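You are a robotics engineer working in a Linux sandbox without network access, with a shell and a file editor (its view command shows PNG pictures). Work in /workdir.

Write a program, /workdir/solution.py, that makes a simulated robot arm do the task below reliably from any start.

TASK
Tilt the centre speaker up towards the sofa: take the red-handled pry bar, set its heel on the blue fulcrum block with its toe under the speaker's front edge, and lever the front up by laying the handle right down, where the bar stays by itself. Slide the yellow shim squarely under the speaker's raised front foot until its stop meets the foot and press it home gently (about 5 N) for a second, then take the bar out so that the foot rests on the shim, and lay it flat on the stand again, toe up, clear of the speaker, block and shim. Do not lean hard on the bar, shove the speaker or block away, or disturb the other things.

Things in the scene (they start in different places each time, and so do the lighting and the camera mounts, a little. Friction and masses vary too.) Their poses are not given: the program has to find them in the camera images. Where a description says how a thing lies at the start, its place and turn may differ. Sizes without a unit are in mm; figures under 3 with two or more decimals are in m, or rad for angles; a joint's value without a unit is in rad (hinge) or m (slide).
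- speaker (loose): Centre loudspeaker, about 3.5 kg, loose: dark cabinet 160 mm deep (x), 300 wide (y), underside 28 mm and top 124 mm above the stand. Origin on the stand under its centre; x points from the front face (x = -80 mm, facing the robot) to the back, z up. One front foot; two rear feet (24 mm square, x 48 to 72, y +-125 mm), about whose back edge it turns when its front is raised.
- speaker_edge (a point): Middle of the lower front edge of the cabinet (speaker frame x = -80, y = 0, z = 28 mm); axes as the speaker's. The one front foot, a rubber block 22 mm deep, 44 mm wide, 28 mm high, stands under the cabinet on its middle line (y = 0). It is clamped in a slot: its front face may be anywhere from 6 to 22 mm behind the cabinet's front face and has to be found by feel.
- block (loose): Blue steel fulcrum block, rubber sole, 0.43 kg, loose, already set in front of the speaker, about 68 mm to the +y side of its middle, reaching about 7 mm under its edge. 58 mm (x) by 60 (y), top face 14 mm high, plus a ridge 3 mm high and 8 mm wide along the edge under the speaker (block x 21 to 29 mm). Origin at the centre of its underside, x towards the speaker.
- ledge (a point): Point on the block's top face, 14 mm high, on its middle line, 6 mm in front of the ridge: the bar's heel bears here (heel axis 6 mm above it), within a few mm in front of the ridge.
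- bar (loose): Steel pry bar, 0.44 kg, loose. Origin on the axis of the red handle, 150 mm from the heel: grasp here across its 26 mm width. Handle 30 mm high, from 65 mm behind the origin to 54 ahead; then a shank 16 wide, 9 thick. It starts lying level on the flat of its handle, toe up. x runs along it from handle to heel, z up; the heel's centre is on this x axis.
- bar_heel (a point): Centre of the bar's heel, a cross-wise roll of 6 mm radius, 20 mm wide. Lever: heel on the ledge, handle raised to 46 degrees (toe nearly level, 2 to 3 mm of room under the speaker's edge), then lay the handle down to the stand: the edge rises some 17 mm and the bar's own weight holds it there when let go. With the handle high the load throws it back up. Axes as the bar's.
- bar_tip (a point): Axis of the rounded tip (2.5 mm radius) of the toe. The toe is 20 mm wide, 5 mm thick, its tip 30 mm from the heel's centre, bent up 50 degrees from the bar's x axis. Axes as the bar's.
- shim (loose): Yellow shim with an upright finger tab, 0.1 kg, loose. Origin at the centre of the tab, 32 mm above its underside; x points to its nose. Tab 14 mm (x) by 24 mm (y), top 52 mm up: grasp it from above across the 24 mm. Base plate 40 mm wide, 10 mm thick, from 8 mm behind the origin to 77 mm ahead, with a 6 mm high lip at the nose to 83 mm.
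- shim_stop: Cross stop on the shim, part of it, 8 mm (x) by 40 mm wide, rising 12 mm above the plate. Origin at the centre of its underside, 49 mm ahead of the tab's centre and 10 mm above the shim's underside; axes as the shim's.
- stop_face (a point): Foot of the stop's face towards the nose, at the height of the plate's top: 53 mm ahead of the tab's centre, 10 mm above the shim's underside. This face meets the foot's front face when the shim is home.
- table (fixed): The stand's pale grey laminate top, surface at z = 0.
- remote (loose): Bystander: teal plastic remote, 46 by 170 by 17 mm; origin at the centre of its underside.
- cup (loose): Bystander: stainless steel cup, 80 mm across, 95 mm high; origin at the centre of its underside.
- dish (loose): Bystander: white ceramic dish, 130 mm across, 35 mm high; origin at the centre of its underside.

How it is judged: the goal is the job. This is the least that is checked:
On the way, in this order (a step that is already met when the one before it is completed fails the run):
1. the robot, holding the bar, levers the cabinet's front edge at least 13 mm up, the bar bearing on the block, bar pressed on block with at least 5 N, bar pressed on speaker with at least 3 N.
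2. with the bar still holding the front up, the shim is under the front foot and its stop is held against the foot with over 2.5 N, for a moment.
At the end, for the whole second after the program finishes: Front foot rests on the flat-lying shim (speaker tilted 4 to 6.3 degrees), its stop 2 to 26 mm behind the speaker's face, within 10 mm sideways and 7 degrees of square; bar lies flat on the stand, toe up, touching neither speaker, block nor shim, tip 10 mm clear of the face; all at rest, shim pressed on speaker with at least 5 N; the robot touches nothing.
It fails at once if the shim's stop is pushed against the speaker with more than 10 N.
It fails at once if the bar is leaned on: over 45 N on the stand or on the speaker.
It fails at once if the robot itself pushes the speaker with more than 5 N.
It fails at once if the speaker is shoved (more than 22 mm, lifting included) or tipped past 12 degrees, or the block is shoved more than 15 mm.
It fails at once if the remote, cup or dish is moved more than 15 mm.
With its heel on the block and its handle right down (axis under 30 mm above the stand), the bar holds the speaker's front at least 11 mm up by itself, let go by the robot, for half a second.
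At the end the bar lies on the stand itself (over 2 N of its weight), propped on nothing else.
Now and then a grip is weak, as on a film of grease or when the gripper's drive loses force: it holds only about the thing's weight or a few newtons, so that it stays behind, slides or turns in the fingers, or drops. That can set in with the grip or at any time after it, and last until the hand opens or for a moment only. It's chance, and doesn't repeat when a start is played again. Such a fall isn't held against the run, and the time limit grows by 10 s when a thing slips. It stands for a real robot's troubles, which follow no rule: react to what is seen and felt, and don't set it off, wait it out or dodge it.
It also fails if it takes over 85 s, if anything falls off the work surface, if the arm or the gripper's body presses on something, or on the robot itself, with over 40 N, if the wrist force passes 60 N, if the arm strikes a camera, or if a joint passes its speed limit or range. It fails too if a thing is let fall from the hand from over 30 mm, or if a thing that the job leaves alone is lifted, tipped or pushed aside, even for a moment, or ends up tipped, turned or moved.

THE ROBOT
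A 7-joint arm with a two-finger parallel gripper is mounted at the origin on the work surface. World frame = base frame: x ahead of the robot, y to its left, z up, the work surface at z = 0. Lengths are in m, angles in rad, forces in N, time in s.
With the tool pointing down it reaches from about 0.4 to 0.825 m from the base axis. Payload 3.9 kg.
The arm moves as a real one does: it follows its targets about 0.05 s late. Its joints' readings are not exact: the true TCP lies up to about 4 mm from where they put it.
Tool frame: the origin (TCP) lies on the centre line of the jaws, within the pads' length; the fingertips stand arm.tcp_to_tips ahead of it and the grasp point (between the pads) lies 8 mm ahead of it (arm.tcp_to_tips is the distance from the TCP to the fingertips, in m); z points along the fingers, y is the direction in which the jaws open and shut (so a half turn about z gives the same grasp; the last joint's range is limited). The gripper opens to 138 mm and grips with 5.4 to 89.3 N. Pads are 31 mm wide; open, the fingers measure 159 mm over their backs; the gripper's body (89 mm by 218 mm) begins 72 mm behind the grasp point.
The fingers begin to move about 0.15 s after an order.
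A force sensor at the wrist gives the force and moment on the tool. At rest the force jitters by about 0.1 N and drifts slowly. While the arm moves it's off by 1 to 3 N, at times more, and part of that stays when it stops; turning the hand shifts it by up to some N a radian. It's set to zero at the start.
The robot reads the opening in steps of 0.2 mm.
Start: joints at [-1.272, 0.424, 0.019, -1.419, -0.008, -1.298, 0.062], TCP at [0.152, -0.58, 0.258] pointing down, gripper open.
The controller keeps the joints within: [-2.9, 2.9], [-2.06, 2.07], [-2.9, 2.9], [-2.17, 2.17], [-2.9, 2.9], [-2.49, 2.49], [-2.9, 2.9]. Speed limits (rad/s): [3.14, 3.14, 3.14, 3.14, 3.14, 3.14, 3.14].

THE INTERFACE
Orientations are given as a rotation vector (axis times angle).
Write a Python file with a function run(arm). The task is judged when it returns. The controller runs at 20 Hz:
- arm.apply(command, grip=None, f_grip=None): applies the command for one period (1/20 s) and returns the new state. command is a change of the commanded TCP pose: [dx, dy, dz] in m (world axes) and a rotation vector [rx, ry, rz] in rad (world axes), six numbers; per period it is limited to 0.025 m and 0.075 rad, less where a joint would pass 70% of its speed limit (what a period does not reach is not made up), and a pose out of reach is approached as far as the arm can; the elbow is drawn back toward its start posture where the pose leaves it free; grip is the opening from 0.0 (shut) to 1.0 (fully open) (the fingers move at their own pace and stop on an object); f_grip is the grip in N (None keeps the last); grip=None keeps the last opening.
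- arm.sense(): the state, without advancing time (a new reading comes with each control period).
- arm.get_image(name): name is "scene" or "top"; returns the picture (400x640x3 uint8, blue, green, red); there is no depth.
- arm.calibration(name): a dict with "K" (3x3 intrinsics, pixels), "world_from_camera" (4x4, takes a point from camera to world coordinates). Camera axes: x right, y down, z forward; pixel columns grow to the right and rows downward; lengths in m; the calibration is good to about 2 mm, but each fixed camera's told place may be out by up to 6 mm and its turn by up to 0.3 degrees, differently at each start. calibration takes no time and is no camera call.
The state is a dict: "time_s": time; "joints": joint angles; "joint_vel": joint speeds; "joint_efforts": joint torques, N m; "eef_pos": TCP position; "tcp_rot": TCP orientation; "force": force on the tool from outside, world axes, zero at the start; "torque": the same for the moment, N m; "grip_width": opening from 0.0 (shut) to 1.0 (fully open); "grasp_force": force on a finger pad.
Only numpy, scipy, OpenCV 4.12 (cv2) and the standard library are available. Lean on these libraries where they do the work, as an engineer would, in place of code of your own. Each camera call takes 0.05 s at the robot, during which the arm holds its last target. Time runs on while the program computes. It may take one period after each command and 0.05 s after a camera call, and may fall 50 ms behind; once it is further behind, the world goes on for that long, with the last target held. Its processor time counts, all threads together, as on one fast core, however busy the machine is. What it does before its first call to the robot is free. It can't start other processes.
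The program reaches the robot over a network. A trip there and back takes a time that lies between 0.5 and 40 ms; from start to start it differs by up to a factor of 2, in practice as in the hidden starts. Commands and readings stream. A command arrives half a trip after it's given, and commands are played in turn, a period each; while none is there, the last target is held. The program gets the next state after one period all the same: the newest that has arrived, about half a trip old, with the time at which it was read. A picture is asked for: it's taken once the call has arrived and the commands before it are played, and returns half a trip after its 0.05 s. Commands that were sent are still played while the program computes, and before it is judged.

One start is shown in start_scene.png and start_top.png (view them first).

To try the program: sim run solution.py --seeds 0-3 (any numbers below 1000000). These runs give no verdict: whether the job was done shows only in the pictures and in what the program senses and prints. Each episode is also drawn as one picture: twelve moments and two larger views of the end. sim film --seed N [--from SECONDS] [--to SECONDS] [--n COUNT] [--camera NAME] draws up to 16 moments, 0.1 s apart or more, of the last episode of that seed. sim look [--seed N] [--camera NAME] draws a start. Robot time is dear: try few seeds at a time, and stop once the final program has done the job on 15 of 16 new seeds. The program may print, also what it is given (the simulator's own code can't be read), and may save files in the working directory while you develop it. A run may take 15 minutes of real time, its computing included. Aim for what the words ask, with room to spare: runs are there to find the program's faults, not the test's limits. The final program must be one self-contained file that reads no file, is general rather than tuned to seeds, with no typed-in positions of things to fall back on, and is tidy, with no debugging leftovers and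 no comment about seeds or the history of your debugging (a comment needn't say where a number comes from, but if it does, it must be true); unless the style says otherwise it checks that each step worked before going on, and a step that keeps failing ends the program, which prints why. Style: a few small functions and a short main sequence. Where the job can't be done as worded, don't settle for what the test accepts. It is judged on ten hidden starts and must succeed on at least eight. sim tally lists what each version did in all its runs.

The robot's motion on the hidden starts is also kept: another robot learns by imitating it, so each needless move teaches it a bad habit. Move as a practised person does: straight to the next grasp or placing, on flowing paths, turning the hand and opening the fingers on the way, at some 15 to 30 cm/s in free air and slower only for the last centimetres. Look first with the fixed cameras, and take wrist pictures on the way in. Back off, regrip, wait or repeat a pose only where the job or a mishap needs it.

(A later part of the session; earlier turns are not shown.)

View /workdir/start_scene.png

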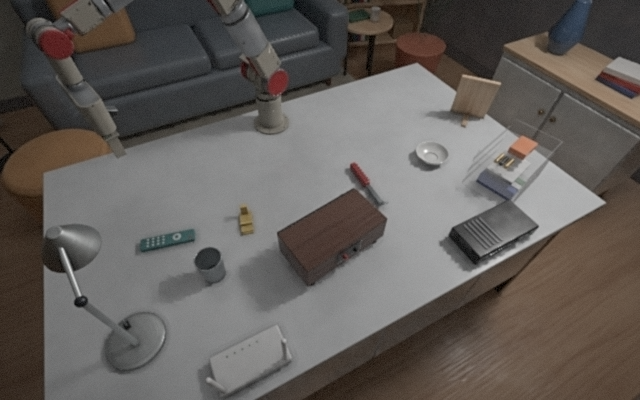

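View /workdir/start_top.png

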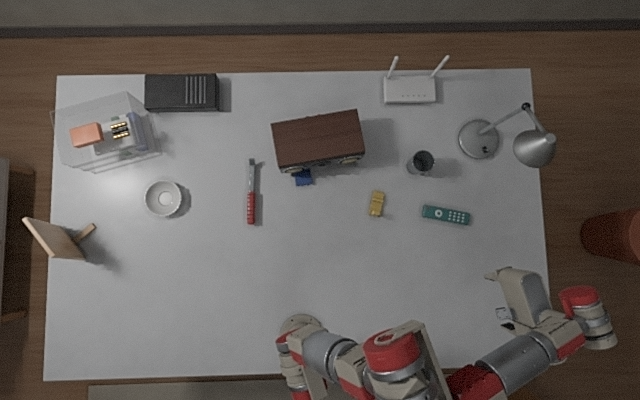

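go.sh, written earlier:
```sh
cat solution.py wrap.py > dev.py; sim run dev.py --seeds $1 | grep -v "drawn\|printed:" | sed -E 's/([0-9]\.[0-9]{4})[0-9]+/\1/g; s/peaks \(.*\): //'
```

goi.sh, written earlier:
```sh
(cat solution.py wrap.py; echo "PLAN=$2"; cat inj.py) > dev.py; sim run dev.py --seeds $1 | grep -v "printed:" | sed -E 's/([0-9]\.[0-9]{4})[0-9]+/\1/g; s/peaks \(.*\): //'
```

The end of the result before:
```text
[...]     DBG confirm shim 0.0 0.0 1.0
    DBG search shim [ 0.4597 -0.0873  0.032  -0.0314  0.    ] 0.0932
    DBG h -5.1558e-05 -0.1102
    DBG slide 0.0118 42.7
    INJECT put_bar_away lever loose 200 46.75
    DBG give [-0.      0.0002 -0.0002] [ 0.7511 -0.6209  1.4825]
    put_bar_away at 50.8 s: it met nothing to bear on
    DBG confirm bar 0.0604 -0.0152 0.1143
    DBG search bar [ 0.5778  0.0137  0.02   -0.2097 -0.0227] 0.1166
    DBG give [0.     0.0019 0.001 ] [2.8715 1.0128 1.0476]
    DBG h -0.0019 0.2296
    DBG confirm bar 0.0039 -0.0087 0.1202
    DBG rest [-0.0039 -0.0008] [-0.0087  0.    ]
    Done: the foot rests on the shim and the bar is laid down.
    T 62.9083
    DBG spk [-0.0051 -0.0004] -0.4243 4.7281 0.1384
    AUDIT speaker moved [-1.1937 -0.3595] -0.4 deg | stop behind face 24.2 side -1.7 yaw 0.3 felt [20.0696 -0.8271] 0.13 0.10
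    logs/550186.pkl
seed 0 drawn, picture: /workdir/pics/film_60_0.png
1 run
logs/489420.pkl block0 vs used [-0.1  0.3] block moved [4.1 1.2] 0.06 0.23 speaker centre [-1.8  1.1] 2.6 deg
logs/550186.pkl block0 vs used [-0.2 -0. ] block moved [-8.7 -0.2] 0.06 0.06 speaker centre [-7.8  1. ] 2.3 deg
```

```bash
cd /workdir && wc -l solution.py && cat -n solution.py | sed -n 1,420p
```

```bash
cd /workdir && cat -n solution.py | sed -n 421,1000p
```

```bash
cd /workdir && cat wrap.py go.sh goi.sh ed0.py pl.py disp.py; ls
```

```text
761 solution.py
     1	"""Lever a speaker's front up with a pry bar, shim its foot, and lay the bar down.
     2	
     3	The fixed cameras place things to within a centimetre; the rest is done by feel.
     4	A pose is the array [x, y, z, yaw, pitch]; a positive pitch dips the x axis.
     5	"""
     6	import contextlib
     7	import itertools
     8	
     9	import cv2
    10	import numpy as np
    11	from scipy.optimize import least_squares
    12	from scipy.spatial.transform import Rotation
    13	from scipy.special import ndtr
    14	
    15	DT = 0.05
    16	TRIES = 4
    17	GOOD_FIT = 0.16
    18	UP = np.array([0, 0, 1.0, 0, 0])
    19	
    20	# The robot.
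    21	START_TCP = np.array([0.152, -0.58, 0.258])
    22	TOOL_DOWN = np.diag([1.0, -1.0, -1.0])
    23	GRASP_DEPTH = 0.008         # TCP to grasp point
    24	SENSOR_DEPTH = 0.192        # force sensor to TCP
    25	WRIST_DEPTH = 0.324         # wrist centre to TCP
    26	SHOULDER_HEIGHT = 0.234
    27	MIN_SPAN = 0.438            # shoulder to wrist centre with the elbow nearly folded
    28	MAX_OPENING = 0.138
    29	
    30	# The things. The bar's pose is that of its heel, the shim's that of its tab.
    31	BAR_LENGTH = 0.150          # grasp place to heel
    32	BAR_WIDTH, TAB_WIDTH = 0.026, 0.024
    33	BAR_Z, TAB_Z = 0.015, 0.032  # lying on the stand
    34	LEDGE_Z = 0.020             # heel's axis when on the block
    35	LEDGE_X = 0.0158            # heel's axis when against the ridge, block frame
    36	TOE_LENGTH, TOE_BEND = 0.030, np.radians(50)
    37	ENTRY_PITCH, EXIT_PITCH, DOWN_PITCH = np.radians([45, 34, -1.3])
    38	# The speaker's pose is that of the middle of its hinge, the back edge of its rear feet.
    39	FACE_X = -0.152
    40	BLOCK_X, BLOCK_Y = -0.174, 0.068
    41	HOME_X = (-0.198, -0.181)   # the tab, with the stop at the nearest and at the deepest foot
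    42	RAISED_PITCH = np.radians(7.3)
    43	
    44	
    45	def box(x, y, z):
    46	    """Corners of a box given by its extents in mm."""
    47	    return np.array(list(itertools.product(x, y, z))) / 1000
    48	
    49	
    50	# Coloured parts, as unions of convex solids.
    51	HANDLE = [np.vstack([box((-215, -96), (-13, 13), (-9, 9)), box((-215, -96), (-8, 8), (-15, 15))])]
    52	SHIM = [box((-8, 77), (-20, 20), (-32, -22)), box((77, 83), (-20, 20), (-32, -26)),
    53	        box((-7, 7), (-12, 12), (-22, 20)), box((45, 53), (-20, 20), (-22, -10))]
    54	BLOCK = [box((-29, 29), (-30, 30), (0, 14))]
    55	CABINET = [box((-148, 8), (-150, 150), (28, 124))]
    56	VENEER = [np.vstack([box((-148, 8), (-150, 150), (123, 124)),    # the cabinet from above, less its front
    57	                     box((-122, 8), (-150, 150), (28, 29))])]
    58	LOOKS = {"speaker": ("brown", VENEER, 0.0), "bar": ("red", HANDLE, BAR_Z), "shim": ("yellow", SHIM, TAB_Z)}
    59	
    60	
    61	class Mishap(Exception):
    62	    """A step did not go as it should."""
    63	
    64	
    65	class SlackGrip(Mishap):
    66	    """The fingers' force has just dropped."""
    67	
    68	
    69	def axes(yaw, pitch=0.0):
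    70	    return Rotation.from_euler("ZY", [yaw, pitch]).as_matrix()
    71	
    72	
    73	def place(frame, x=0.0, y=0.0, z=0.0, pitch=0.0):
    74	    """The pose at (x, y) in a pose's level frame, at height z above the stand."""
    75	    return np.r_[frame[:2] + axes(frame[3])[:2, :2] @ [x, y], z, frame[3], pitch]
    76	
    77	
    78	def local(frame, point):
    79	    """A point's (x, y) in a pose's level frame."""
    80	    return (point[..., :2] - frame[:2]) @ axes(frame[3])[:2, :2]
    81	
    82	
    83	def ahead(pose):
    84	    """Unit step along a pose's heading."""
    85	    return np.array([np.cos(pose[3]), np.sin(pose[3]), 0, 0, 0])
    86	
    87	
    88	def posed(points, pose):
    89	    return pose[:3] + points @ axes(*pose[3:]).T
    90	
    91	
    92	# ------------------------------------------------------------------ seeing
    93	
    94	class Camera:
    95	    """A fixed camera and the colour maps of its latest picture."""
    96	
    97	    def __init__(self, arm, name):
    98	        calibration = arm.calibration(name)
    99	        self.arm, self.name, self.K = arm, name, np.array(calibration["K"])
   100	        mount = np.array(calibration["world_from_camera"])
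   101	        self.rot, self.pos = mount[:3, :3], mount[:3, 3]
   102	        self.picture = None
   103	
   104	    def snap(self):
   105	        picture = self.arm.get_image(self.name).astype(np.float32)
   106	        grey = np.median(picture[120:300:4, 160:480:4], axis=(0, 1))    # mostly the stand
   107	        self.picture = picture * (130 / grey).astype(np.float32)
   108	
   109	    def colour(self, name):
   110	        b, g, r = cv2.split(self.picture)
   111	        if name == "red":
   112	            return (r - g - 1.5 * abs(g - b)) / (r + 20)
   113	        if name == "yellow":
   114	            return (np.minimum(r, g) - b - 2 * np.maximum(0, r - 1.3 * g)) / (r + 20)
   115	        if name == "blue":
   116	            return (b - r - np.maximum(0, 2 * g - b - r)) / (b + 20)
   117	        return (r - b) / (r + 20)
   118	
   119	    def project(self, points, nudge=np.zeros(6)):
   120	        rot = Rotation.from_rotvec(nudge[3:]).as_matrix() @ self.rot if nudge.any() else self.rot
   121	        rays = (points - self.pos - nudge[:3]) @ rot @ self.K.T
   122	        return rays[..., :2] / rays[..., 2:]
   123	
   124	    def on_plane(self, pixels, z):
   125	        rays = np.c_[pixels, np.ones(len(pixels))] @ np.linalg.inv(self.K).T @ self.rot.T
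   126	        return self.pos + rays * (z - self.pos[2]) / rays[:, 2:]
   127	
   128	    def outline_distance(self, solids, pose, pixels):
   129	        """Signed distance of pixels from the solids' silhouette, negative inside."""
   130	        distances = []
   131	        for solid in solids:
   132	            corners = self.project(posed(solid, pose))
   133	            hull = corners[cv2.convexHull(corners.astype(np.float32), returnPoints=False)[:, 0]]
   134	            normals = (np.roll(hull, -1, axis=0) - hull)[:, ::-1] * [1, -1]
   135	            normals /= np.linalg.norm(normals, axis=1, keepdims=True)
   136	            distances.append((pixels @ normals.T - (hull * normals).sum(1)).max(1))
   137	        return np.min(distances, axis=0)
   138	
   139	    def spot(self, colour, solids, z, near=(0.55, 0), radius=(0.35, 0.55)):
   140	        """Rough lying pose (a list of one, or none) from the patch of colour that best matches the solids in size."""
   141	        points = np.vstack(solids)
   142	        middle, size = (points.min(0) + points.max(0)) / 2, np.ptp(points[:, :2], axis=0)
   143	        shade = cv2.GaussianBlur(self.colour(colour), (0, 0), 0.8)
   144	        found = []
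   145	        for level in (0.06, 0.1, 0.15, 0.22):
   146	            count, labels, stats, centres = cv2.connectedComponentsWithStats((shade > level).astype(np.uint8))
   147	            for i, centre in enumerate(self.on_plane(centres[1:count], z + middle[2]), 1):
   148	                if not (40 < stats[i, 4] < 9000 and np.all(abs(centre[:2] - near[:2]) < radius)):
   149	                    continue
   150	                u, v, width, height = stats[i, :4]
   151	                pixels = np.argwhere(labels[v:v + height, u:u + width] == i)[:, ::-1] + [u, v]
   152	                spread, directions = np.linalg.eigh(np.cov(self.on_plane(pixels, centre[2])[:, :2].T))
   153	                mismatch = abs(np.log(np.sqrt(12 * abs(spread) + 1e-9) / np.sort(size))).sum()
   154	                along = directions[:, int(size[0] > size[1])]
   155	                yaw = np.arctan2(*(along * np.sign(along[0]))[::-1])
   156	                found.append((mismatch - level, place(np.r_[centre, yaw], -middle[0], z=z)))
   157	        return [pose for _, pose in sorted(found, key=lambda patch: patch[0])[:1]]
   158	
   159	
   160	def fit(views, colour, guess, free=(0, 1, 3), speaker=None):
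   161	    """Fit silhouettes to a colour in each (camera, solids) view, except where the speaker hides them.
   162	
   163	    Returns the pose and the misfit, which is below GOOD_FIT for a thing in plain sight.
   164	    """
   165	    pose, free = guess.copy(), list(free)
   166	    shades = [camera.colour(colour) for camera, _ in views]
   167	    for _ in range(2):
   168	        patches = []
   169	        for (camera, solids), shade in zip(views, shades):
   170	            corners = camera.project(posed(np.vstack(solids), pose)).astype(int)
   171	            low, high = np.maximum(corners.min(0) - 6, 0), np.minimum(corners.max(0) + 7, shade.shape[::-1])
   172	            pixels = np.indices(np.maximum(high - low, 0)).reshape(2, -1).T + low
   173	            distance = camera.outline_distance(solids, pose, pixels)
   174	            near = abs(distance) < 5
   175	            if speaker is not None:
   176	                near &= camera.outline_distance(CABINET, speaker, pixels) > 4
   177	            pixels, distance = pixels[near], distance[near]
   178	            values = shade[pixels[:, 1], pixels[:, 0]]
   179	            if min((distance > 2).sum(), (distance < -1).sum()) < 30:
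   180	                return pose, 1.0
   181	            outside, inside = np.median(values[distance > 2]), np.percentile(values[distance < -1], 60)
   182	            if inside - outside < 0.05:
   183	                return pose, 1.0
   184	            patches.append((camera, solids, pixels, np.clip((values - outside) / (inside - outside), 0, 1)))
   185	
   186	        def misfit(x):
   187	            pose[free] = x[:-1]
   188	            return np.concatenate([ndtr(x[-1] - camera.outline_distance(solids, pose, pixels)) - cover
   189	                                   for camera, solids, pixels, cover in patches])
   190	
   191	        scale = np.r_[np.array([0.003, 0.003, 0.003, 0.03, 0.03])[free], 1]
   192	        result = least_squares(misfit, np.r_[pose[free], 0], x_scale=scale, loss="soft_l1",
   193	                               f_scale=0.2, xtol=1e-4, ftol=1e-3, max_nfev=15)
   194	        pose[free], swell = result.x[:-1], result.x[-1]
   195	    return pose, np.sqrt(np.mean(result.fun ** 2)) + max(0, abs(swell) - 2)
   196	
   197	
   198	def best(fits):
   199	    return min(fits, key=lambda result: result[1], default=(None, 1.0))
   200	
   201	
   202	class Scene:
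   203	    """Where the speaker, block, bar and shim are believed to be."""
   204	
   205	    def __init__(self, arm):
   206	        self.top, self.side = self.cameras = [Camera(arm, "top"), Camera(arm, "scene")]
   207	        self.snap()
   208	        self.speaker, self.bar, self.shim = (self.find(name) for name in ("speaker", "bar", "shim"))
   209	        expected = place(self.speaker, BLOCK_X, BLOCK_Y)
   210	        self.block, misfit = fit([(self.top, BLOCK)], "blue", expected, free=(0, 1), speaker=self.speaker)
   211	        if misfit > 2 * GOOD_FIT or np.linalg.norm(self.block - expected) > 0.025:
   212	            raise Mishap("the block is not seen in front of the speaker")
   213	        self.reconcile()
   214	
   215	    def snap(self):
   216	        for camera in self.cameras:
   217	            camera.snap()
   218	
   219	    def find(self, name):
   220	        colour, solids, z = LOOKS[name]
   221	        pose, misfit = best(fit([(self.top, solids)], colour, guess)
   222	                            for guess in self.top.spot(colour, solids, z))
   223	        if misfit > 2 * GOOD_FIT:
   224	            raise Mishap(f"the {name} is not seen on the stand")
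   225	        return pose
   226	
   227	    def reconcile(self):
   228	        """Nudge the cameras, within their stated errors, until they agree on where things are."""
   229	        marks, pixels = [], []
   230	        for colour, solids, pose in (("brown", CABINET, self.speaker), ("red", HANDLE, self.bar),
   231	                                     ("yellow", SHIM, self.shim)):
   232	            other, misfit = fit([(self.side, solids)], colour, pose)
   233	            if misfit < 1.5 * GOOD_FIT and np.linalg.norm((other - pose)[:2]) < 0.035:
   234	                middle = np.vstack(solids).mean(0)
   235	                marks.append(posed(middle, pose))
   236	                pixels.append([self.top.project(marks[-1]), self.side.project(posed(middle, other))])
   237	        if not marks:
   238	            return
   239	        marks, pixels = np.array(marks), np.array(pixels)
   240	        sigma = np.repeat([0.0035, 0.0025], 3)
   241	
   242	        def errors(x):
   243	            moved = marks + np.c_[x[12:].reshape(-1, 2), np.zeros(len(marks))] / 1000
   244	            seen = [camera.project(moved, n * sigma) for camera, n in zip(self.cameras, x[:12].reshape(2, 6))]
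   245	            return np.r_[x[:12], ((np.stack(seen, axis=1) - pixels) / 0.5).ravel()]
   246	
   247	        nudges = least_squares(errors, np.zeros(12 + 2 * len(marks))).x[:12].reshape(2, 6) * sigma
   248	        things = (self.speaker, self.block, self.bar, self.shim)
   249	        before = [self.top.project(thing[None, :3]) for thing in things]
   250	        for camera, nudge in zip(self.cameras, nudges):
   251	            camera.pos = camera.pos + nudge[:3]
   252	            camera.rot = Rotation.from_rotvec(nudge[3:]).as_matrix() @ camera.rot
   253	        for thing, pixel in zip(things, before):
   254	            thing[:2] = self.top.on_plane(pixel, thing[2])[0, :2]
   255	            thing[3] += nudges[0, 5]
   256	
   257	    def shift(self, offset):
   258	        """Move the cameras and all that they saw, to agree with what the hand has felt."""
   259	        for point in (self.speaker, self.block, self.bar, self.shim, self.top.pos, self.side.pos):
   260	            point[:2] += offset[:2]
   261	
   262	    def confirm(self, name):
   263	        """The bar's or shim's pose in the side view, if it is plainly seen about where it should be."""
   264	        colour, solids, _ = LOOKS[name]
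   265	        expected = getattr(self, name)
   266	        pose, misfit = fit([(self.side, solids)], colour, expected)
   267	        middle = np.vstack(solids).mean(0)
   268	        moved = np.linalg.norm(posed(middle, pose) - posed(middle, expected))
   269	        print("DBG confirm", name, moved, pose[3] - expected[3], misfit)
   270	        return pose if misfit < GOOD_FIT and moved < 0.02 and abs(pose[3] - expected[3]) < 0.15 else None
   271	
   272	    def search(self, name):
   273	        """The bar's or shim's pose after a mishap, with the arm out of the way. None if in doubt."""
   274	        colour, solids, z = LOOKS[name]
   275	        last = place(getattr(self, name), z=z)
   276	        guesses = [last] + self.top.spot(colour, solids, z, posed(np.vstack(solids).mean(0), last), 0.16)
   277	        pose, misfit = best(fit([(self.top, solids)], colour, guess, speaker=self.speaker) for guess in guesses)
   278	        x, y = local(self.block, pose)
   279	        if name == "bar" and x > -0.04 and abs(y) < 0.05:
   280	            # The heel may be on the block; it takes both cameras to tell how high the handle is.
   281	            views = [(camera, solids) for camera in self.cameras]
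   282	            guesses = [place(pose, -0.1 * pitch ** 2, z=LEDGE_Z, pitch=pitch) for pitch in (0, 0.25, 0.5, 0.7)]
   283	            pose, misfit = best(fit(views, colour, guess, free=(0, 1, 3, 4)) for guess in guesses)
   284	            if pose[4] < 0.08:
   285	                on_block = self.by_block(pose, 0.0)
   286	                pose, misfit = fit(views, colour, place(pose, z=LEDGE_Z, pitch=DOWN_PITCH) if on_block
   287	                                   else place(pose, z=z))
   288	        print("DBG search", name, pose, misfit)
   289	        return pose if misfit < GOOD_FIT else None
   290	
   291	    def see_raised(self):
   292	        """The speaker's pose if its front is raised, which takes both cameras to tell. Otherwise None."""
   293	        both, _ = fit([(self.top, VENEER), (self.side, CABINET)], "brown",
   294	                      np.r_[self.speaker[:4], RAISED_PITCH], free=(0, 1, 3, 4))
   295	        pose, misfit = fit([(self.top, VENEER)], "brown", np.r_[both[:4], RAISED_PITCH])
   296	        print("DBG spk", local(self.speaker, pose), np.degrees(pose - self.speaker)[3], np.degrees(both[4]), misfit)
   297	        return pose if both[4] > 0.6 * RAISED_PITCH and misfit < 2 * GOOD_FIT else None
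   298	
   299	    def by_block(self, pose, margin):
   300	        return np.all(abs(local(self.block, pose)) < 0.03 + margin)
   301	
   302	
   303	# ------------------------------------------------------------------ moving
   304	
   305	def span_shortfall(tcp, rot):
   306	    """How far outwards the hand must move for the elbow not to fold too far."""
   307	    wrist = tcp + rot[:, 2] * WRIST_DEPTH
   308	    least = np.sqrt(max(0, MIN_SPAN ** 2 - (wrist[2] - SHOULDER_HEIGHT) ** 2))
   309	    return max(0, least / np.hypot(*wrist[:2]) - 1) * np.r_[wrist[:2], 0]
   310	
   311	
   312	def reachable_tilt(poses, wanted):
   313	    """The hand's pitch nearest the wanted one with which all these places are well in reach."""
   314	    for tilt in np.arange(wanted, 0.5, 0.01):
   315	        if not any(span_shortfall(p[:3] - 0.008 * ahead(p)[:3], axes(p[3], tilt)).any() for p in poses):
   316	            break
   317	    return tilt
   318	
   319	
   320	class Hand:
   321	    """Steers the grasp point, or a point of the thing held, and feels the forces on it."""
   322	
   323	    def __init__(self, arm):
   324	        self.arm, self.state = arm, arm.sense()
   325	        yaw = self.angles()[0]
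   326	        self.tcp, self.rot = START_TCP, axes(yaw)
   327	        self.opening, self.squeeze = MAX_OPENING, 40.0
   328	        self.zero = np.zeros(6)
   329	        self.gripped_at, self.slack_periods = None, 0
   330	        self.steer_fingers()
   331	
   332	    def angles(self):
   333	        return Rotation.from_matrix(self.turn()).as_euler("ZYX")[:2]
   334	
   335	    def turn(self):
   336	        return Rotation.from_rotvec(self.state["tcp_rot"]).as_matrix() @ TOOL_DOWN
   337	
   338	    def steer(self, offset, tilt, width=None):
   339	        """From now on steer this point of the hand's frame, with pitches counted from tilt."""
   340	        self.offset, self.tilt, self.width = offset, tilt, width
   341	        yaw, pitch, _ = Rotation.from_matrix(self.rot).as_euler("ZYX")
   342	        self.pose = np.r_[self.tcp + self.rot @ offset, yaw, pitch - tilt]
   343	
   344	    def steer_fingers(self):
   345	        self.steer(np.array([0, 0, -GRASP_DEPTH]), 0.0)
   346	
   347	    def felt(self):
   348	        """The steered point's pose as the joints read it."""
   349	        return np.r_[self.state["eef_pos"] + self.turn() @ self.offset, self.angles() - [0, self.tilt]]
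   350	
   351	    def gap(self):
   352	        return self.state["grip_width"] * MAX_OPENING
   353	
   354	    def wrench(self):
   355	        return np.r_[self.state["force"], self.state["torque"]]
   356	
   357	    def load(self):
   358	        """Backward and upward force at the steered point since the last zeroing.
   359	
   360	        The backward part is taken from the moment, which is much the steadier reading.
   361	        """
   362	        level = axes(self.pose[3])
   363	        force, moment = (self.wrench() - self.zero).reshape(2, 3) @ level
   364	        lever = level.T @ self.rot @ (self.offset - [0, 0, SENSOR_DEPTH])
   365	        return np.array([-(moment[1] + lever[0] * force[2]) / lever[2], force[2]])
   366	
   367	    def tcp_for(self, pose):
   368	        rot = axes(pose[3], pose[4] + self.tilt)
   369	        return pose[:3] - rot @ self.offset, rot
   370	
   371	    def step(self, pose, wary=True):
   372	        """Command a pose for one period. A wary step reports a grip that is losing its force."""
   373	        tcp, rot = self.tcp_for(pose)
   374	        tcp = tcp + span_shortfall(tcp, rot)
   375	        command = np.r_[tcp - self.tcp, Rotation.from_matrix(rot @ self.rot.T).as_rotvec()]
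   376	        self.state = self.arm.apply(command, grip=self.opening / MAX_OPENING, f_grip=self.squeeze)
   377	        self.tcp, self.rot, self.pose = tcp, rot, pose.copy()
   378	        slack = self.width and self.state["grasp_force"] < 0.82 * self.squeeze
   379	        self.slack_periods = self.slack_periods + 1 if slack else 0
   380	        if self.width and not self.holding():
   381	            raise Mishap("it slipped out of the fingers")
   382	        if wary and self.slack_periods >= 2:
   383	            raise SlackGrip("the grip lost its force")
   384	
   385	    def holding(self):
   386	        return bool(self.width) and self.gap() > self.width - 0.006
   387	
   388	    def tare(self, drift=0.0, periods=4):
   389	        """Zero the force sensor, at rest or on the move."""
   390	        readings = []
   391	        for _ in range(periods):
   392	            self.step(self.pose + drift * DT)
   393	            readings.append(self.wrench())
   394	        self.zero = np.mean(readings[1:], axis=0)
   395	
   396	    def path(self, waypoints, speed, blend):
   397	        """Poses, one per period, along the waypoints, with corners, start and stop rounded off."""
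   398	        points = np.array([self.pose, *waypoints])
   399	        travel = np.diff([self.tcp_for(point)[0] for point in points], axis=0)
   400	        legs = np.maximum(np.linalg.norm(travel, axis=1) / speed,
   401	                          np.linalg.norm(np.diff(points[:, 3:], axis=0), axis=1) / 0.9)
   402	        times = np.r_[0, np.cumsum(legs + 1e-6)]
   403	        window = np.hanning(round(blend / DT) + 2)[1:-1]
   404	        clock = np.arange(2 - len(window), times[-1] / DT + len(window)) * DT
   405	        return np.transpose([np.convolve(np.interp(clock, times, column), window / window.sum(), "valid")
   406	                             for column in points.T])
   407	
   408	    def move(self, *waypoints, speed=0.27, blend=0.6, wary=True, limit=9.0):
   409	        """Pass through the waypoints; stop at an upward force over the limit, or any force twice that."""
   410	        start = self.state["force"]
   411	        for pose in self.path(waypoints, speed, blend):
   412	            self.step(pose, wary)
   413	            force = self.state["force"] - start
   414	            if force[2] > limit or np.linalg.norm(force) > 2 * limit:
   415	                self.step(self.felt(), wary)
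   416	                raise Mishap("the hand met something on its way")
   417	
   418	    def close(self, thing, width, squeeze):
   419	        """Grip the thing at this pose, and from then on steer that pose."""
   420	        self.squeeze = squeeze
```

```text
   421	        for _ in range(20):
   422	            self.opening = self.opening - 0.007 if self.opening > width else 0.0
   423	            self.step(self.pose)
   424	            if self.opening == 0 and self.state["grasp_force"] > 3:
   425	                break
   426	        self.step(self.pose)
   427	        if abs(self.gap() - width) > 0.003:
   428	            raise Mishap(f"the fingers closed on {self.gap() * 1000:.0f} mm, not {width * 1000:.0f}")
   429	        offset = self.turn().T @ (thing[:3] - self.state["eef_pos"])
   430	        self.steer(offset * [1, 0, 1], self.angles()[1] - thing[4], width)
   431	        self.gripped_at = self.felt()
   432	
   433	    def open(self, opening=0.05, ease=0.0):
   434	        """Let go, easing back by this much so that a hand that was pushing does not spring ahead."""
   435	        self.opening = opening
   436	        self.steer_fingers()
   437	        self.pose -= ease * ahead(self.pose)
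   438	        for _ in range(20):
   439	            self.step(self.pose)
   440	            if self.gap() > opening - 0.012:
   441	                break
   442	
   443	    def touch_down(self, height, slack, speed):
   444	        """Lower the thing until it bears, within slack of this height. Returns its pose then."""
   445	        self.tare(-speed * UP)
   446	        while self.load()[1] < 2.2:
   447	            if self.felt()[2] < height - slack or self.pose[2] < height - slack - 0.004:
   448	                raise Mishap("it met nothing to bear on")
   449	            self.step(self.pose - speed * DT * UP)
   450	        contact = self.felt()
   451	        self.step(np.r_[self.pose[:2], contact[2], self.pose[3:]])
   452	        print("DBG h", contact[2] - height, self.tilt)
   453	        if contact[2] > height + slack:
   454	            raise Mishap("it touched down too high")
   455	        return contact
   456	
   457	    def slide(self, frame, height, first, last):
   458	        """Skim ahead just above a surface until a stop is felt, between x = first and last in the frame."""
   459	        line, speed, pushes, bearing = self.pose.copy(), 0.0, 0, [self.load()[1]]
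   460	        for _ in range(200):
   461	            x = local(frame, self.felt())[0]
   462	            back, up = self.load()
   463	            bearing.append(0.4 * bearing[-1] + 0.6 * max(up, 0))
   464	            friction = 0.6 * min(bearing[-8:])
   465	            pushes = pushes + 1 if back - friction > (1.2 if x > first - 0.006 else 4.5) else 0
   466	            if pushes == 2 or x > last + 0.008:
   467	                break
   468	            speed = min(speed + 0.004, np.clip(2.5 * (first - x), 0.01, 0.038))
   469	            line += speed * DT * ahead(line)
   470	            line[2] = height + 0.0005 + min(0.0003 * bearing[-1], 0.0012)
   471	            self.step(line)
   472	        print("DBG slide", x - first, self.state["time_s"])
   473	        if not first - 0.008 < x < last + 0.008:
   474	            raise Mishap("it caught too soon" if x < first else "it met no stop")
   475	        return x
   476	
   477	    def lever(self, poses, along, up, wary=True):
   478	        """Follow the poses, giving way to keep the forces on the hand along the bar and upwards in range.
   479	
   480	        Returns whether the grip stayed firm.
   481	        """
   482	        least, most = np.transpose([along, (-1.5, 1.5), up])
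   483	        give, excess, firm = np.zeros(3), np.zeros(3), True
   484	        for pose in poses:
   485	            force = (self.wrench() - self.zero)[:3] @ axes(pose[3])
   486	            if np.linalg.norm(force) > 35:
   487	                raise Mishap("the bar is jammed")
   488	            excess += 0.5 * (force - np.clip(force, least, most) - excess)
   489	            give = np.clip(give + 0.001 * DT * excess, -0.012, 0.012)
   490	            self.step(pose + np.r_[axes(pose[3]) @ (give + 0.0002 * excess), 0, 0], wary)
   491	            firm &= self.slack_periods <= 5 and give[2] > -0.009
   492	        print("DBG give", give, force)
   493	        return firm
   494	
   495	
   496	# ------------------------------------------------------------------ the job
   497	
   498	def reach_for(hand, grasp, opening):
   499	    """Go over whatever stands about and come down on the grasp along the fingers."""
   500	    here = hand.pose
   501	    above = grasp + np.r_[axes(*grasp[3:])[:, 2] * 0.075, 0, 0]
   502	    distance = np.linalg.norm((grasp - here)[:3])
   503	    if distance < 0.02:
   504	        return hand.move(grasp, blend=0.2)
   505	    if here[2] < above[2] - 0.02:
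   506	        route = [np.r_[here[:3] + hand.rot[:, 2] * (above[2] - here[2] - 0.01), here[3:]]]
   507	    elif distance > 0.3:
   508	        bearings = np.linspace(np.arctan2(here[1], here[0]), np.arctan2(above[1], above[0]), 8)
   509	        radii = np.linspace(np.hypot(*here[:2]), np.hypot(*above[:2]), 8)
   510	        arc = np.linspace(here, above + 0.04 * UP, 8)
   511	        arc[:, :2] = np.c_[radii * np.cos(bearings), radii * np.sin(bearings)]
   512	        route = list(arc[1:-1])
   513	    else:
   514	        route = []
   515	    hand.opening = opening
   516	    hand.move(*route, above, grasp, speed=[0.29] * (len(route) + 1) + [0.18], blend=0.7)
   517	
   518	
   519	def take_bar(hand, bar, next_heel, opening):
   520	    """Grip the handle, with the hand tilted enough to reach the bar's next lying place too."""
   521	    grasp = np.r_[posed(np.array([-BAR_LENGTH, 0, 0.005]), bar), bar[3:]]
   522	    tilt = reachable_tilt([grasp, place(next_heel, -BAR_LENGTH, z=0.02)], 0.0)
   523	    reach_for(hand, grasp + [0, 0, 0.008 * np.sin(tilt), 0, tilt], opening)
   524	    hand.zero = hand.wrench()
   525	    hand.close(bar, BAR_WIDTH, 70.0)
   526	
   527	
   528	def reach_for_shim(hand, scene, set_back=0.007):
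   529	    """Bring the open fingers round the tab, leaning back so that the hand will clear the speaker."""
   530	    grasp = place(scene.shim, -set_back, z=0.046)
   531	    grasp[4] = reachable_tilt([grasp, place(scene.speaker, FACE_X - 0.11, z=0.046)], -0.14)
   532	    if np.linalg.norm((grasp - hand.pose)[:3]) > 0.012:
   533	        reach_for(hand, grasp, 0.056)
   534	
   535	
   536	def carry(hand, scene, goal, height, berth):
   537	    """Carry the held thing to the goal at this height, passing the speaker's face at this distance."""
   538	    start, front = hand.pose, FACE_X - berth
   539	    (x, y), (goal_x, goal_y) = local(scene.speaker, start), local(scene.speaker, goal)
   540	    route = [np.r_[start[:2], height, start[3], start[4] + 0.15 * (goal[4] - start[4])]]
   541	    if x > front:
   542	        route.append(place(scene.speaker, front, y, height, 0.3 * goal[4]))
   543	    route.append(place(scene.speaker, min(goal_x, front), goal_y, max(height, goal[2] + 0.028), 0.65 * goal[4]))
   544	    hand.move(*route, goal, speed=[0.25] * len(route) + [0.16])
   545	
   546	
   547	def clear_lane(hand, scene):
   548	    """If the shim lies where the bar's handle has to come down, move it across to the other side."""
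   549	    x, y = local(scene.block, posed(np.vstack(SHIM), scene.shim)).T
   550	    if x.max() < -0.225 or y.min() > 0.045 or y.max() < -0.045:
   551	        return
   552	    bar_side = max(local(scene.speaker, place(scene.bar, end))[1] for end in (0.02, -0.215))
   553	    side = np.clip(bar_side + 0.09, -0.15, -0.03) if bar_side < 0 else -0.15
   554	    reach_for_shim(hand, scene, set_back=0.0)
   555	    hand.close(scene.shim, TAB_WIDTH, 50.0)
   556	    carry(hand, scene, place(scene.speaker, FACE_X - 0.12, side, TAB_Z + 0.008), TAB_Z + 0.035, 0.12)
   557	    scene.shim = place(hand.touch_down(TAB_Z, 0.005, 0.012), z=TAB_Z)
   558	    hand.open()
   559	
   560	
   561	def lowering(hand, floor):
   562	    """Poses that turn the bar about its heel until the hand has come down to the floor height."""
   563	    pose, rate = hand.pose.copy(), 0.0
   564	    while hand.state["eef_pos"][2] > floor and pose[4] > -0.11:
   565	        rate = min(rate + 0.07, 0.42, 0.08 + 14 * (hand.state["eef_pos"][2] - floor))
   566	        pose[4] -= rate * DT
   567	        yield pose
   568	
   569	
   570	def lever_up(hand, scene):
   571	    """Seat the bar, lever the speaker's front up and leave the bar holding it."""
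   572	    take_bar(hand, scene.bar, place(scene.block, LEDGE_X), 0.066)
   573	    floor = hand.tcp_for(place(hand.pose, z=BAR_Z + 0.0025))[0][2]
   574	    hover = place(scene.block, -0.02, z=LEDGE_Z + 0.014, pitch=ENTRY_PITCH)
   575	    if scene.by_block(scene.bar, 0.0):
   576	        hand.lever(hand.path([np.r_[hand.pose[:4], ENTRY_PITCH]], 0.08, 0.4), along=(-8, 8), up=(-1, 2))
   577	        hand.move(hover - 0.012 * UP - 0.006 * ahead(hover), hover, speed=0.06, blend=0.3)
   578	    else:
   579	        bar_y, shim_y = (local(scene.block, thing)[1] for thing in (scene.bar, scene.shim))
   580	        over_shim = min(bar_y, 0) - 0.05 < shim_y < max(bar_y, 0) + 0.05
   581	        carry(hand, scene, hover, 0.085 if over_shim else 0.045, 0.066)
   582	    contact = hand.touch_down(LEDGE_Z, 0.011, 0.015)
   583	    hand.steer(hand.offset + hand.rot[2] * (LEDGE_Z - contact[2]), hand.tilt, hand.width)    # the true heel
   584	    hand.slide(scene.block, LEDGE_Z, LEDGE_X - 0.003, LEDGE_X + 0.007)
   585	    hand.step(np.r_[hand.felt()[:2], LEDGE_Z, hand.pose[3:]])
   586	    firm = hand.lever(lowering(hand, floor), along=(-9, -2), up=(4, 7), wary=False)
   587	    scene.bar = place(hand.felt(), z=LEDGE_Z, pitch=DOWN_PITCH)
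   588	    hand.open(ease=0.004)
   589	    if not firm:
   590	        raise Mishap("the handle slid in the fingers")
   591	    reach_for_shim(hand, scene)
   592	    check_lever(hand, scene)
   593	
   594	
   595	def check_lever(hand, scene):
   596	    """See that the front stays up, and where the toe has dragged the speaker.
   597	
   598	    The handle lies where the hand left it, so it also shows the cameras' sideways error.
   599	    """
   600	    scene.snap()
   601	    bar, speaker = scene.confirm("bar"), scene.see_raised()
   602	    if bar is None:
   603	        raise Mishap("the handle is not seen lying where it was left")
   604	    if speaker is None:
   605	        raise Mishap("the speaker's front is not seen raised")
   606	    scene.speaker = speaker
   607	    from_above, misfit = fit([(scene.top, HANDLE)], "red", bar)
   608	    left_at = scene.bar.copy()
   609	    across = local(left_at, place(from_above if misfit < GOOD_FIT else bar, -BAR_LENGTH))[1]
   610	    print("DBG across", across, misfit, local(left_at, place(bar, -BAR_LENGTH))[1])
   611	    scene.shift(-across * axes(left_at[3])[:, 1])
   612	    scene.bar = left_at
   613	
   614	
   615	def press_home(hand, scene, met):
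   616	    """Press the shim's stop against the foot, met at this x, with 5 N for a second."""
   617	    line, pressed = hand.pose.copy(), 0.0
   618	    for _ in range(80):
   619	        force = hand.load()[0]
   620	        pressed += DT * (force > 4.0)
   621	        if pressed > 1.05:
   622	            return
   623	        if local(scene.speaker, hand.felt())[0] > met + 0.005:
   624	            break
   625	        lead = (hand.felt() - line) @ ahead(line) + 0.0003 * (5.0 - force)
   626	        hand.step(line + lead * ahead(line))
   627	    raise Mishap("the shim gave way in the fingers")
   628	
   629	
   630	def shim_foot(hand, scene):
   631	    """Slide the shim under the raised foot and press it home."""
   632	    reach_for_shim(hand, scene)
   633	    hand.close(scene.shim, TAB_WIDTH, 50.0)
   634	    x, y = local(scene.speaker, scene.shim)
   635	    if abs(y) < 0.025 and x > FACE_X - 0.11:
   636	        height = hand.felt()[2]
   637	        hand.move(place(scene.speaker, min(x - 0.004, HOME_X[0] - 0.006), z=height + 0.001), speed=0.04, blend=0.3)
   638	        hand.tare()
   639	    else:
   640	        carry(hand, scene, place(scene.speaker, FACE_X - 0.092, z=TAB_Z + 0.008),
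   641	              TAB_Z + (0.05 if y > 0.03 else 0.025), 0.11)
   642	        height = hand.touch_down(TAB_Z, 0.005, 0.011)[2]
   643	    met = hand.slide(scene.speaker, height, *HOME_X)
   644	    press_home(hand, scene, met)
   645	    scene.shim = place(hand.felt(), z=TAB_Z)
   646	    hand.open(0.046, ease=0.003)
   647	
   648	
   649	def raising(hand):
   650	    """Poses that raise the handle and draw the heel back, so that the toe does not shove the speaker on."""
   651	    start = hand.pose.copy()
   652	    for pose in hand.path([np.r_[start[:4], EXIT_PITCH]], 0.06, 0.5):
   653	        toe_travel = TOE_LENGTH * (np.cos(TOE_BEND - pose[4]) - np.cos(TOE_BEND - start[4]))
   654	        pose = pose - min(1.3 * toe_travel, 0.0045) * ahead(pose)    # by then the foot is nearly down
   655	        yield pose + np.clip((pose - hand.felt()) @ ahead(pose), -0.004, 0) * ahead(pose)
   656	
   657	
   658	def laid_clear(scene):
   659	    """Does the bar lie well clear of the speaker, block and shim?"""
   660	    outline = np.array([place(scene.bar, x) for x in np.linspace(-0.215, 0.008, 20)])
   661	    return (local(scene.speaker, place(scene.bar, 0.022))[0] < FACE_X - 0.025
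   662	            and not any(scene.by_block(point, 0.014) for point in outline)
   663	            and np.linalg.norm(local(scene.shim, outline), axis=1).min() > 0.045)
   664	
   665	
   666	def put_bar_away(hand, scene):
   667	    """Let the foot down on the shim, draw the bar out and lay it behind the block."""
   668	    if laid_clear(scene):
   669	        return
   670	    rest = place(scene.block, -0.064, z=BAR_Z)
   671	    take_bar(hand, scene.bar, rest, 0.05)
   672	    hand.lever(raising(hand), along=(-3, 14), up=(-1, 2))
   673	    x, y = local(scene.block, hand.felt())
   674	    hand.move(place(scene.block, x - 0.005, y, LEDGE_Z + 0.004, EXIT_PITCH),
   675	              place(scene.block, min(x - 0.01, -0.03), y, LEDGE_Z + 0.007, EXIT_PITCH - 0.05),
   676	              rest + 0.009 * UP, speed=0.14, blend=0.4, wary=False)
   677	    hand.touch_down(BAR_Z, 0.007, 0.015)
   678	    hand.open()
   679	    scene.bar = rest
   680	    look_for(hand, scene, "bar")
   681	    print("DBG rest", local(rest, scene.bar), scene.bar[3:] - rest[3:])
   682	    if not laid_clear(scene):
   683	        raise Mishap("the bar does not lie clear")
   684	
   685	
   686	# ------------------------------------------------------------------ mishaps
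   687	
   688	def look_for(hand, scene, name):
   689	    """Lift the hand clear and see the bar or shim; if it is hidden or has moved, swing the arm aside."""
   690	    hand.move(np.r_[hand.pose[:3] + hand.rot[:, 2] * max(0.03, 0.14 - hand.pose[2]), hand.pose[3:]])
   691	    scene.side.snap()
   692	    pose = scene.confirm(name)
   693	    if pose is None:
   694	        bearing = np.arctan2(hand.pose[1], hand.pose[0])
   695	        bearing += 0.8 if bearing < -0.1 else -0.8
   696	        hand.move(np.array([0.45 * np.cos(bearing), 0.45 * np.sin(bearing), 0.18, hand.pose[3], 0]))
   697	        scene.snap()
   698	        pose = scene.search(name)
   699	    if pose is None:
   700	        raise Mishap(f"the {name} is not seen lying as it should")
   701	    setattr(scene, name, pose)
   702	
   703	
   704	def way_down(hand, scene, name):
   705	    """A place on the stand close by for the held thing, clear of block and handle, and the route to it."""
   706	    felt = hand.felt()
   707	    x, y = local(scene.block, felt)
   708	    if name == "shim":
   709	        if abs(y) < 0.045:
   710	            felt = place(scene.speaker, FACE_X - 0.11, z=felt[2])
   711	        return place(felt, z=TAB_Z), [felt, place(felt, z=TAB_Z + 0.001)]
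   712	    rest, route = place(felt, z=BAR_Z), []
   713	    if abs(y) < 0.06 and x > -0.06:
   714	        rest = place(scene.block, -0.06, y, BAR_Z)
   715	        route.append(place(scene.block, min(x, -0.04), y, felt[2] + 0.003, felt[4]))
   716	    # Near the base the hand has to stay tilted; the bar turns in the light grip.
   717	    handle = place(rest, -BAR_LENGTH, z=BAR_Z + 0.004)
   718	    handle[4] = max(0, reachable_tilt([handle], 0.0) - hand.tilt)
   719	    return rest, route + [np.r_[posed(np.array([BAR_LENGTH, 0, 0]), handle), handle[3:]]]
   720	
   721	
   722	def recover(hand, scene, name, why):
   723	    """Put the bar or shim down, let go of it, and learn where it is."""
   724	    sure = False
   725	    if hand.width:
   726	        barely_moved = np.linalg.norm(hand.tcp - hand.tcp_for(hand.gripped_at)[0]) < 0.045
   727	        skimming = name == "shim" and hand.felt()[2] < TAB_Z + 0.01
   728	        rest, route = (hand.gripped_at, [hand.gripped_at]) if barely_moved else way_down(hand, scene, name)
   729	        setattr(scene, name, rest.copy())
   730	        if hand.holding():
   731	            hand.squeeze = 8.0      # light enough for the thing to settle flat
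   732	            with contextlib.suppress(Mishap):
   733	                hand.move(*route, speed=0.15, blend=0.4, wary=False, limit=25.0)
   734	                sure = isinstance(why, SlackGrip) and (barely_moved or skimming)
   735	    hand.open(0.05 if sure else 0.06)
   736	    if not sure:
   737	        look_for(hand, scene, name)
   738	
   739	
   740	def attempt(step, name, hand, scene):
   741	    """Do a step that handles the named thing, trying again after a mishap."""
   742	    for tries_left in reversed(range(TRIES)):
   743	        try:
   744	            return step(hand, scene)
   745	        except Mishap as why:
   746	            print(f"{step.__name__} at {hand.state['time_s']:.1f} s: {why}")
   747	            recover(hand, scene, name, why)
   748	            if not tries_left:
   749	                raise Mishap(f"{step.__name__} failed {TRIES} times") from why
   750	
   751	
   752	def run(arm):
   753	    try:
   754	        scene, hand = Scene(arm), Hand(arm)
   755	        attempt(clear_lane, "shim", hand, scene)
   756	        attempt(lever_up, "bar", hand, scene)
   757	        attempt(shim_foot, "shim", hand, scene)
   758	        attempt(put_bar_away, "bar", hand, scene)
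   759	        print("Done: the foot rests on the shim and the bar is laid down.")
   760	    except Mishap as why:
   761	        print("Stopped:", why)
```

```text

# ---- development logging wrapper
import pickle as _pk
np.set_printoptions(precision=4,suppress=True,linewidth=200)
class _Log:
    def __init__(s,arm): s.a=arm; s.L=[]; s.I=[]; s.tcp_to_tips=arm.tcp_to_tips
    def apply(s,c,grip=None,f_grip=None):
        st=s.a.apply(c,grip=grip,f_grip=f_grip); s.L.append((np.array(c),grip,f_grip,dict(st))); return st
    def sense(s): return s.a.sense()
    def get_image(s,n):
        im=s.a.get_image(n); s.I.append((s.a.sense()['time_s'],n,im)); return im
    def calibration(s,n): return s.a.calibration(n)
_run=run; _G={}
_att=attempt
def attempt(step,name,hand,scene):
    _G.update(hand=hand,scene=scene); return _att(step,name,hand,scene)
def _audit():
    hand,scene=_G['hand'],_G['scene']
    if hand.holding(): return
    hand.move(hand.pose+.04*UP,np.array([.33,-.36,.22,-.3,0])); scene.snap()
    old=scene.speaker
    sp,m=fit([(scene.top,VENEER)],'brown',np.r_[old[:4],np.radians(4.9)])
    sh,m2=fit([(scene.top,SHIM)],'yellow',place(scene.shim,z=TAB_Z),free=(0,1),speaker=sp)
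    j=scene.see_raised()
    print('AUDIT speaker moved',local(old,sp)*1000,'%.1f deg'%np.degrees(sp-old)[3],'| stop behind face %.1f side %.1f yaw %.1f'%(*((local(sp,place(sh,.053))-[FACE_X,0])*1000),np.degrees(sh-sp)[3]),'felt',(local(sp,place(scene.shim,.053))-[FACE_X,0])*1000,'%.2f %.2f'%(m,m2))
def run(arm):
    a=_Log(arm)
    try: _run(a); print('T',arm.sense()['time_s']); _audit()
    finally:
        cal={n:arm.calibration(n) for n in('top','scene')}
        name='logs/%06d.pkl'%(abs(int(cal['top']['world_from_camera'][0,3]*1e7))%1000000)
        _pk.dump(dict(L=a.L,I=a.I,cal=cal),open(name,'wb')); print(name)
cat solution.py wrap.py > dev.py; sim run dev.py --seeds $1 | grep -v "drawn\|printed:" | sed -E 's/([0-9]\.[0-9]{4})[0-9]+/\1/g; s/peaks \(.*\): //'
(cat solution.py wrap.py; echo "PLAN=$2"; cat inj.py) > dev.py; sim run dev.py --seeds $1 | grep -v "printed:" | sed -E 's/([0-9]\.[0-9]{4})[0-9]+/\1/g; s/peaks \(.*\): //'
s=open('solution.py').read()
def rep(a,b,n=1):
    global s
    assert s.count(a)==n,(a,s.count(a))
    s=s.replace(a,b)
def between(a,b,new):
    global s
    i=s.index(a); j=s.index(b,i) if b else len(s)
    s=s[:i]+new+s[j:]
def save(): open('solution.py','w').write(s)
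import pickle,sys,numpy as np
from scipy.spatial.transform import Rotation as Rot
np.set_printoptions(suppress=True,linewidth=220,formatter={'float':lambda x:'%6.1f'%x})
d=pickle.load(open('logs/%s.pkl'%sys.argv[1],'rb')); t0,t1,k=map(float,sys.argv[2:5])
c=np.cumsum([l[0][:3] for l in d['L']],0)+[.152,-.58,.258]
print('t  pos | meas-cmd (yaw frame) | ypr | F | T*10 | gap grip')
for i,(cmd,g,f,s) in enumerate(d['L']):
    if t0<=s['time_s']<=t1 and i%int(k)==0:
        R=Rot.from_rotvec(s['tcp_rot'])*Rot.from_rotvec([np.pi,0,0]); e=R.as_euler('ZYX'); Y=Rot.from_rotvec([0,0,e[0]]).as_matrix()
        print('%5.2f'%s['time_s'],s['eef_pos']*1000,(s['eef_pos']-c[i])@Y*1000,e*57.3,s['force']@Y,s['torque']@Y*10,'%.1f %.0f'%(s['grip_width']*138,s['grasp_force']))
import pickle,sys,numpy as np,cv2,glob,os
from solution import *
np.set_printoptions(precision=1,suppress=True,linewidth=200)
class A:
    k=0
    def __init__(s,d): s.d=d
    def calibration(s,n): return s.d['cal'][n]
    def get_image(s,n): return [i[2] for i in s.d['I'] if i[1]==n][s.k]
for fn in sorted(glob.glob('logs/*.pkl'),key=os.path.getmtime)[-int(sys.argv[1]):]:
    a=A(pickle.load(open(fn,'rb'))); s=Scene(a); sp0=s.speaker
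    def blk(sp): return fit([(s.top,BLOCK)],'blue',s.block,speaker=place(sp,-.008,pitch=sp[4]),free=(0,1))
    b0,m0=blk(sp0); a.k=-1; s.snap()
    sp=fit([(s.top,VENEER)],'brown',np.r_[sp0[:4],.085])[0]; b,m=blk(sp)
    print(fn,'block0 vs used',local(s.block,b0)*1000,'block moved',local(b0,b)*1000,'%.2f %.2f'%(m0,m),'speaker centre',local(place(sp0,-.072),place(sp,-.072))*1000,'%.1f deg'%np.degrees(sp-sp0)[3])
cf.py
cmp.py
data
dev.py
disp.py
ed.py
ed0.py
exp1.py
exp2.py
exp_head.py
fk.py
gate.py
go.sh
goi.sh
grab.py
inj.py
lay.py
logs
mc.py
off.py
ov.py
per.py
pics
pl.py
seq.py
sh.py
solution.py
start_scene.png
start_top.png
v.py
wrap.py
zz.py
```

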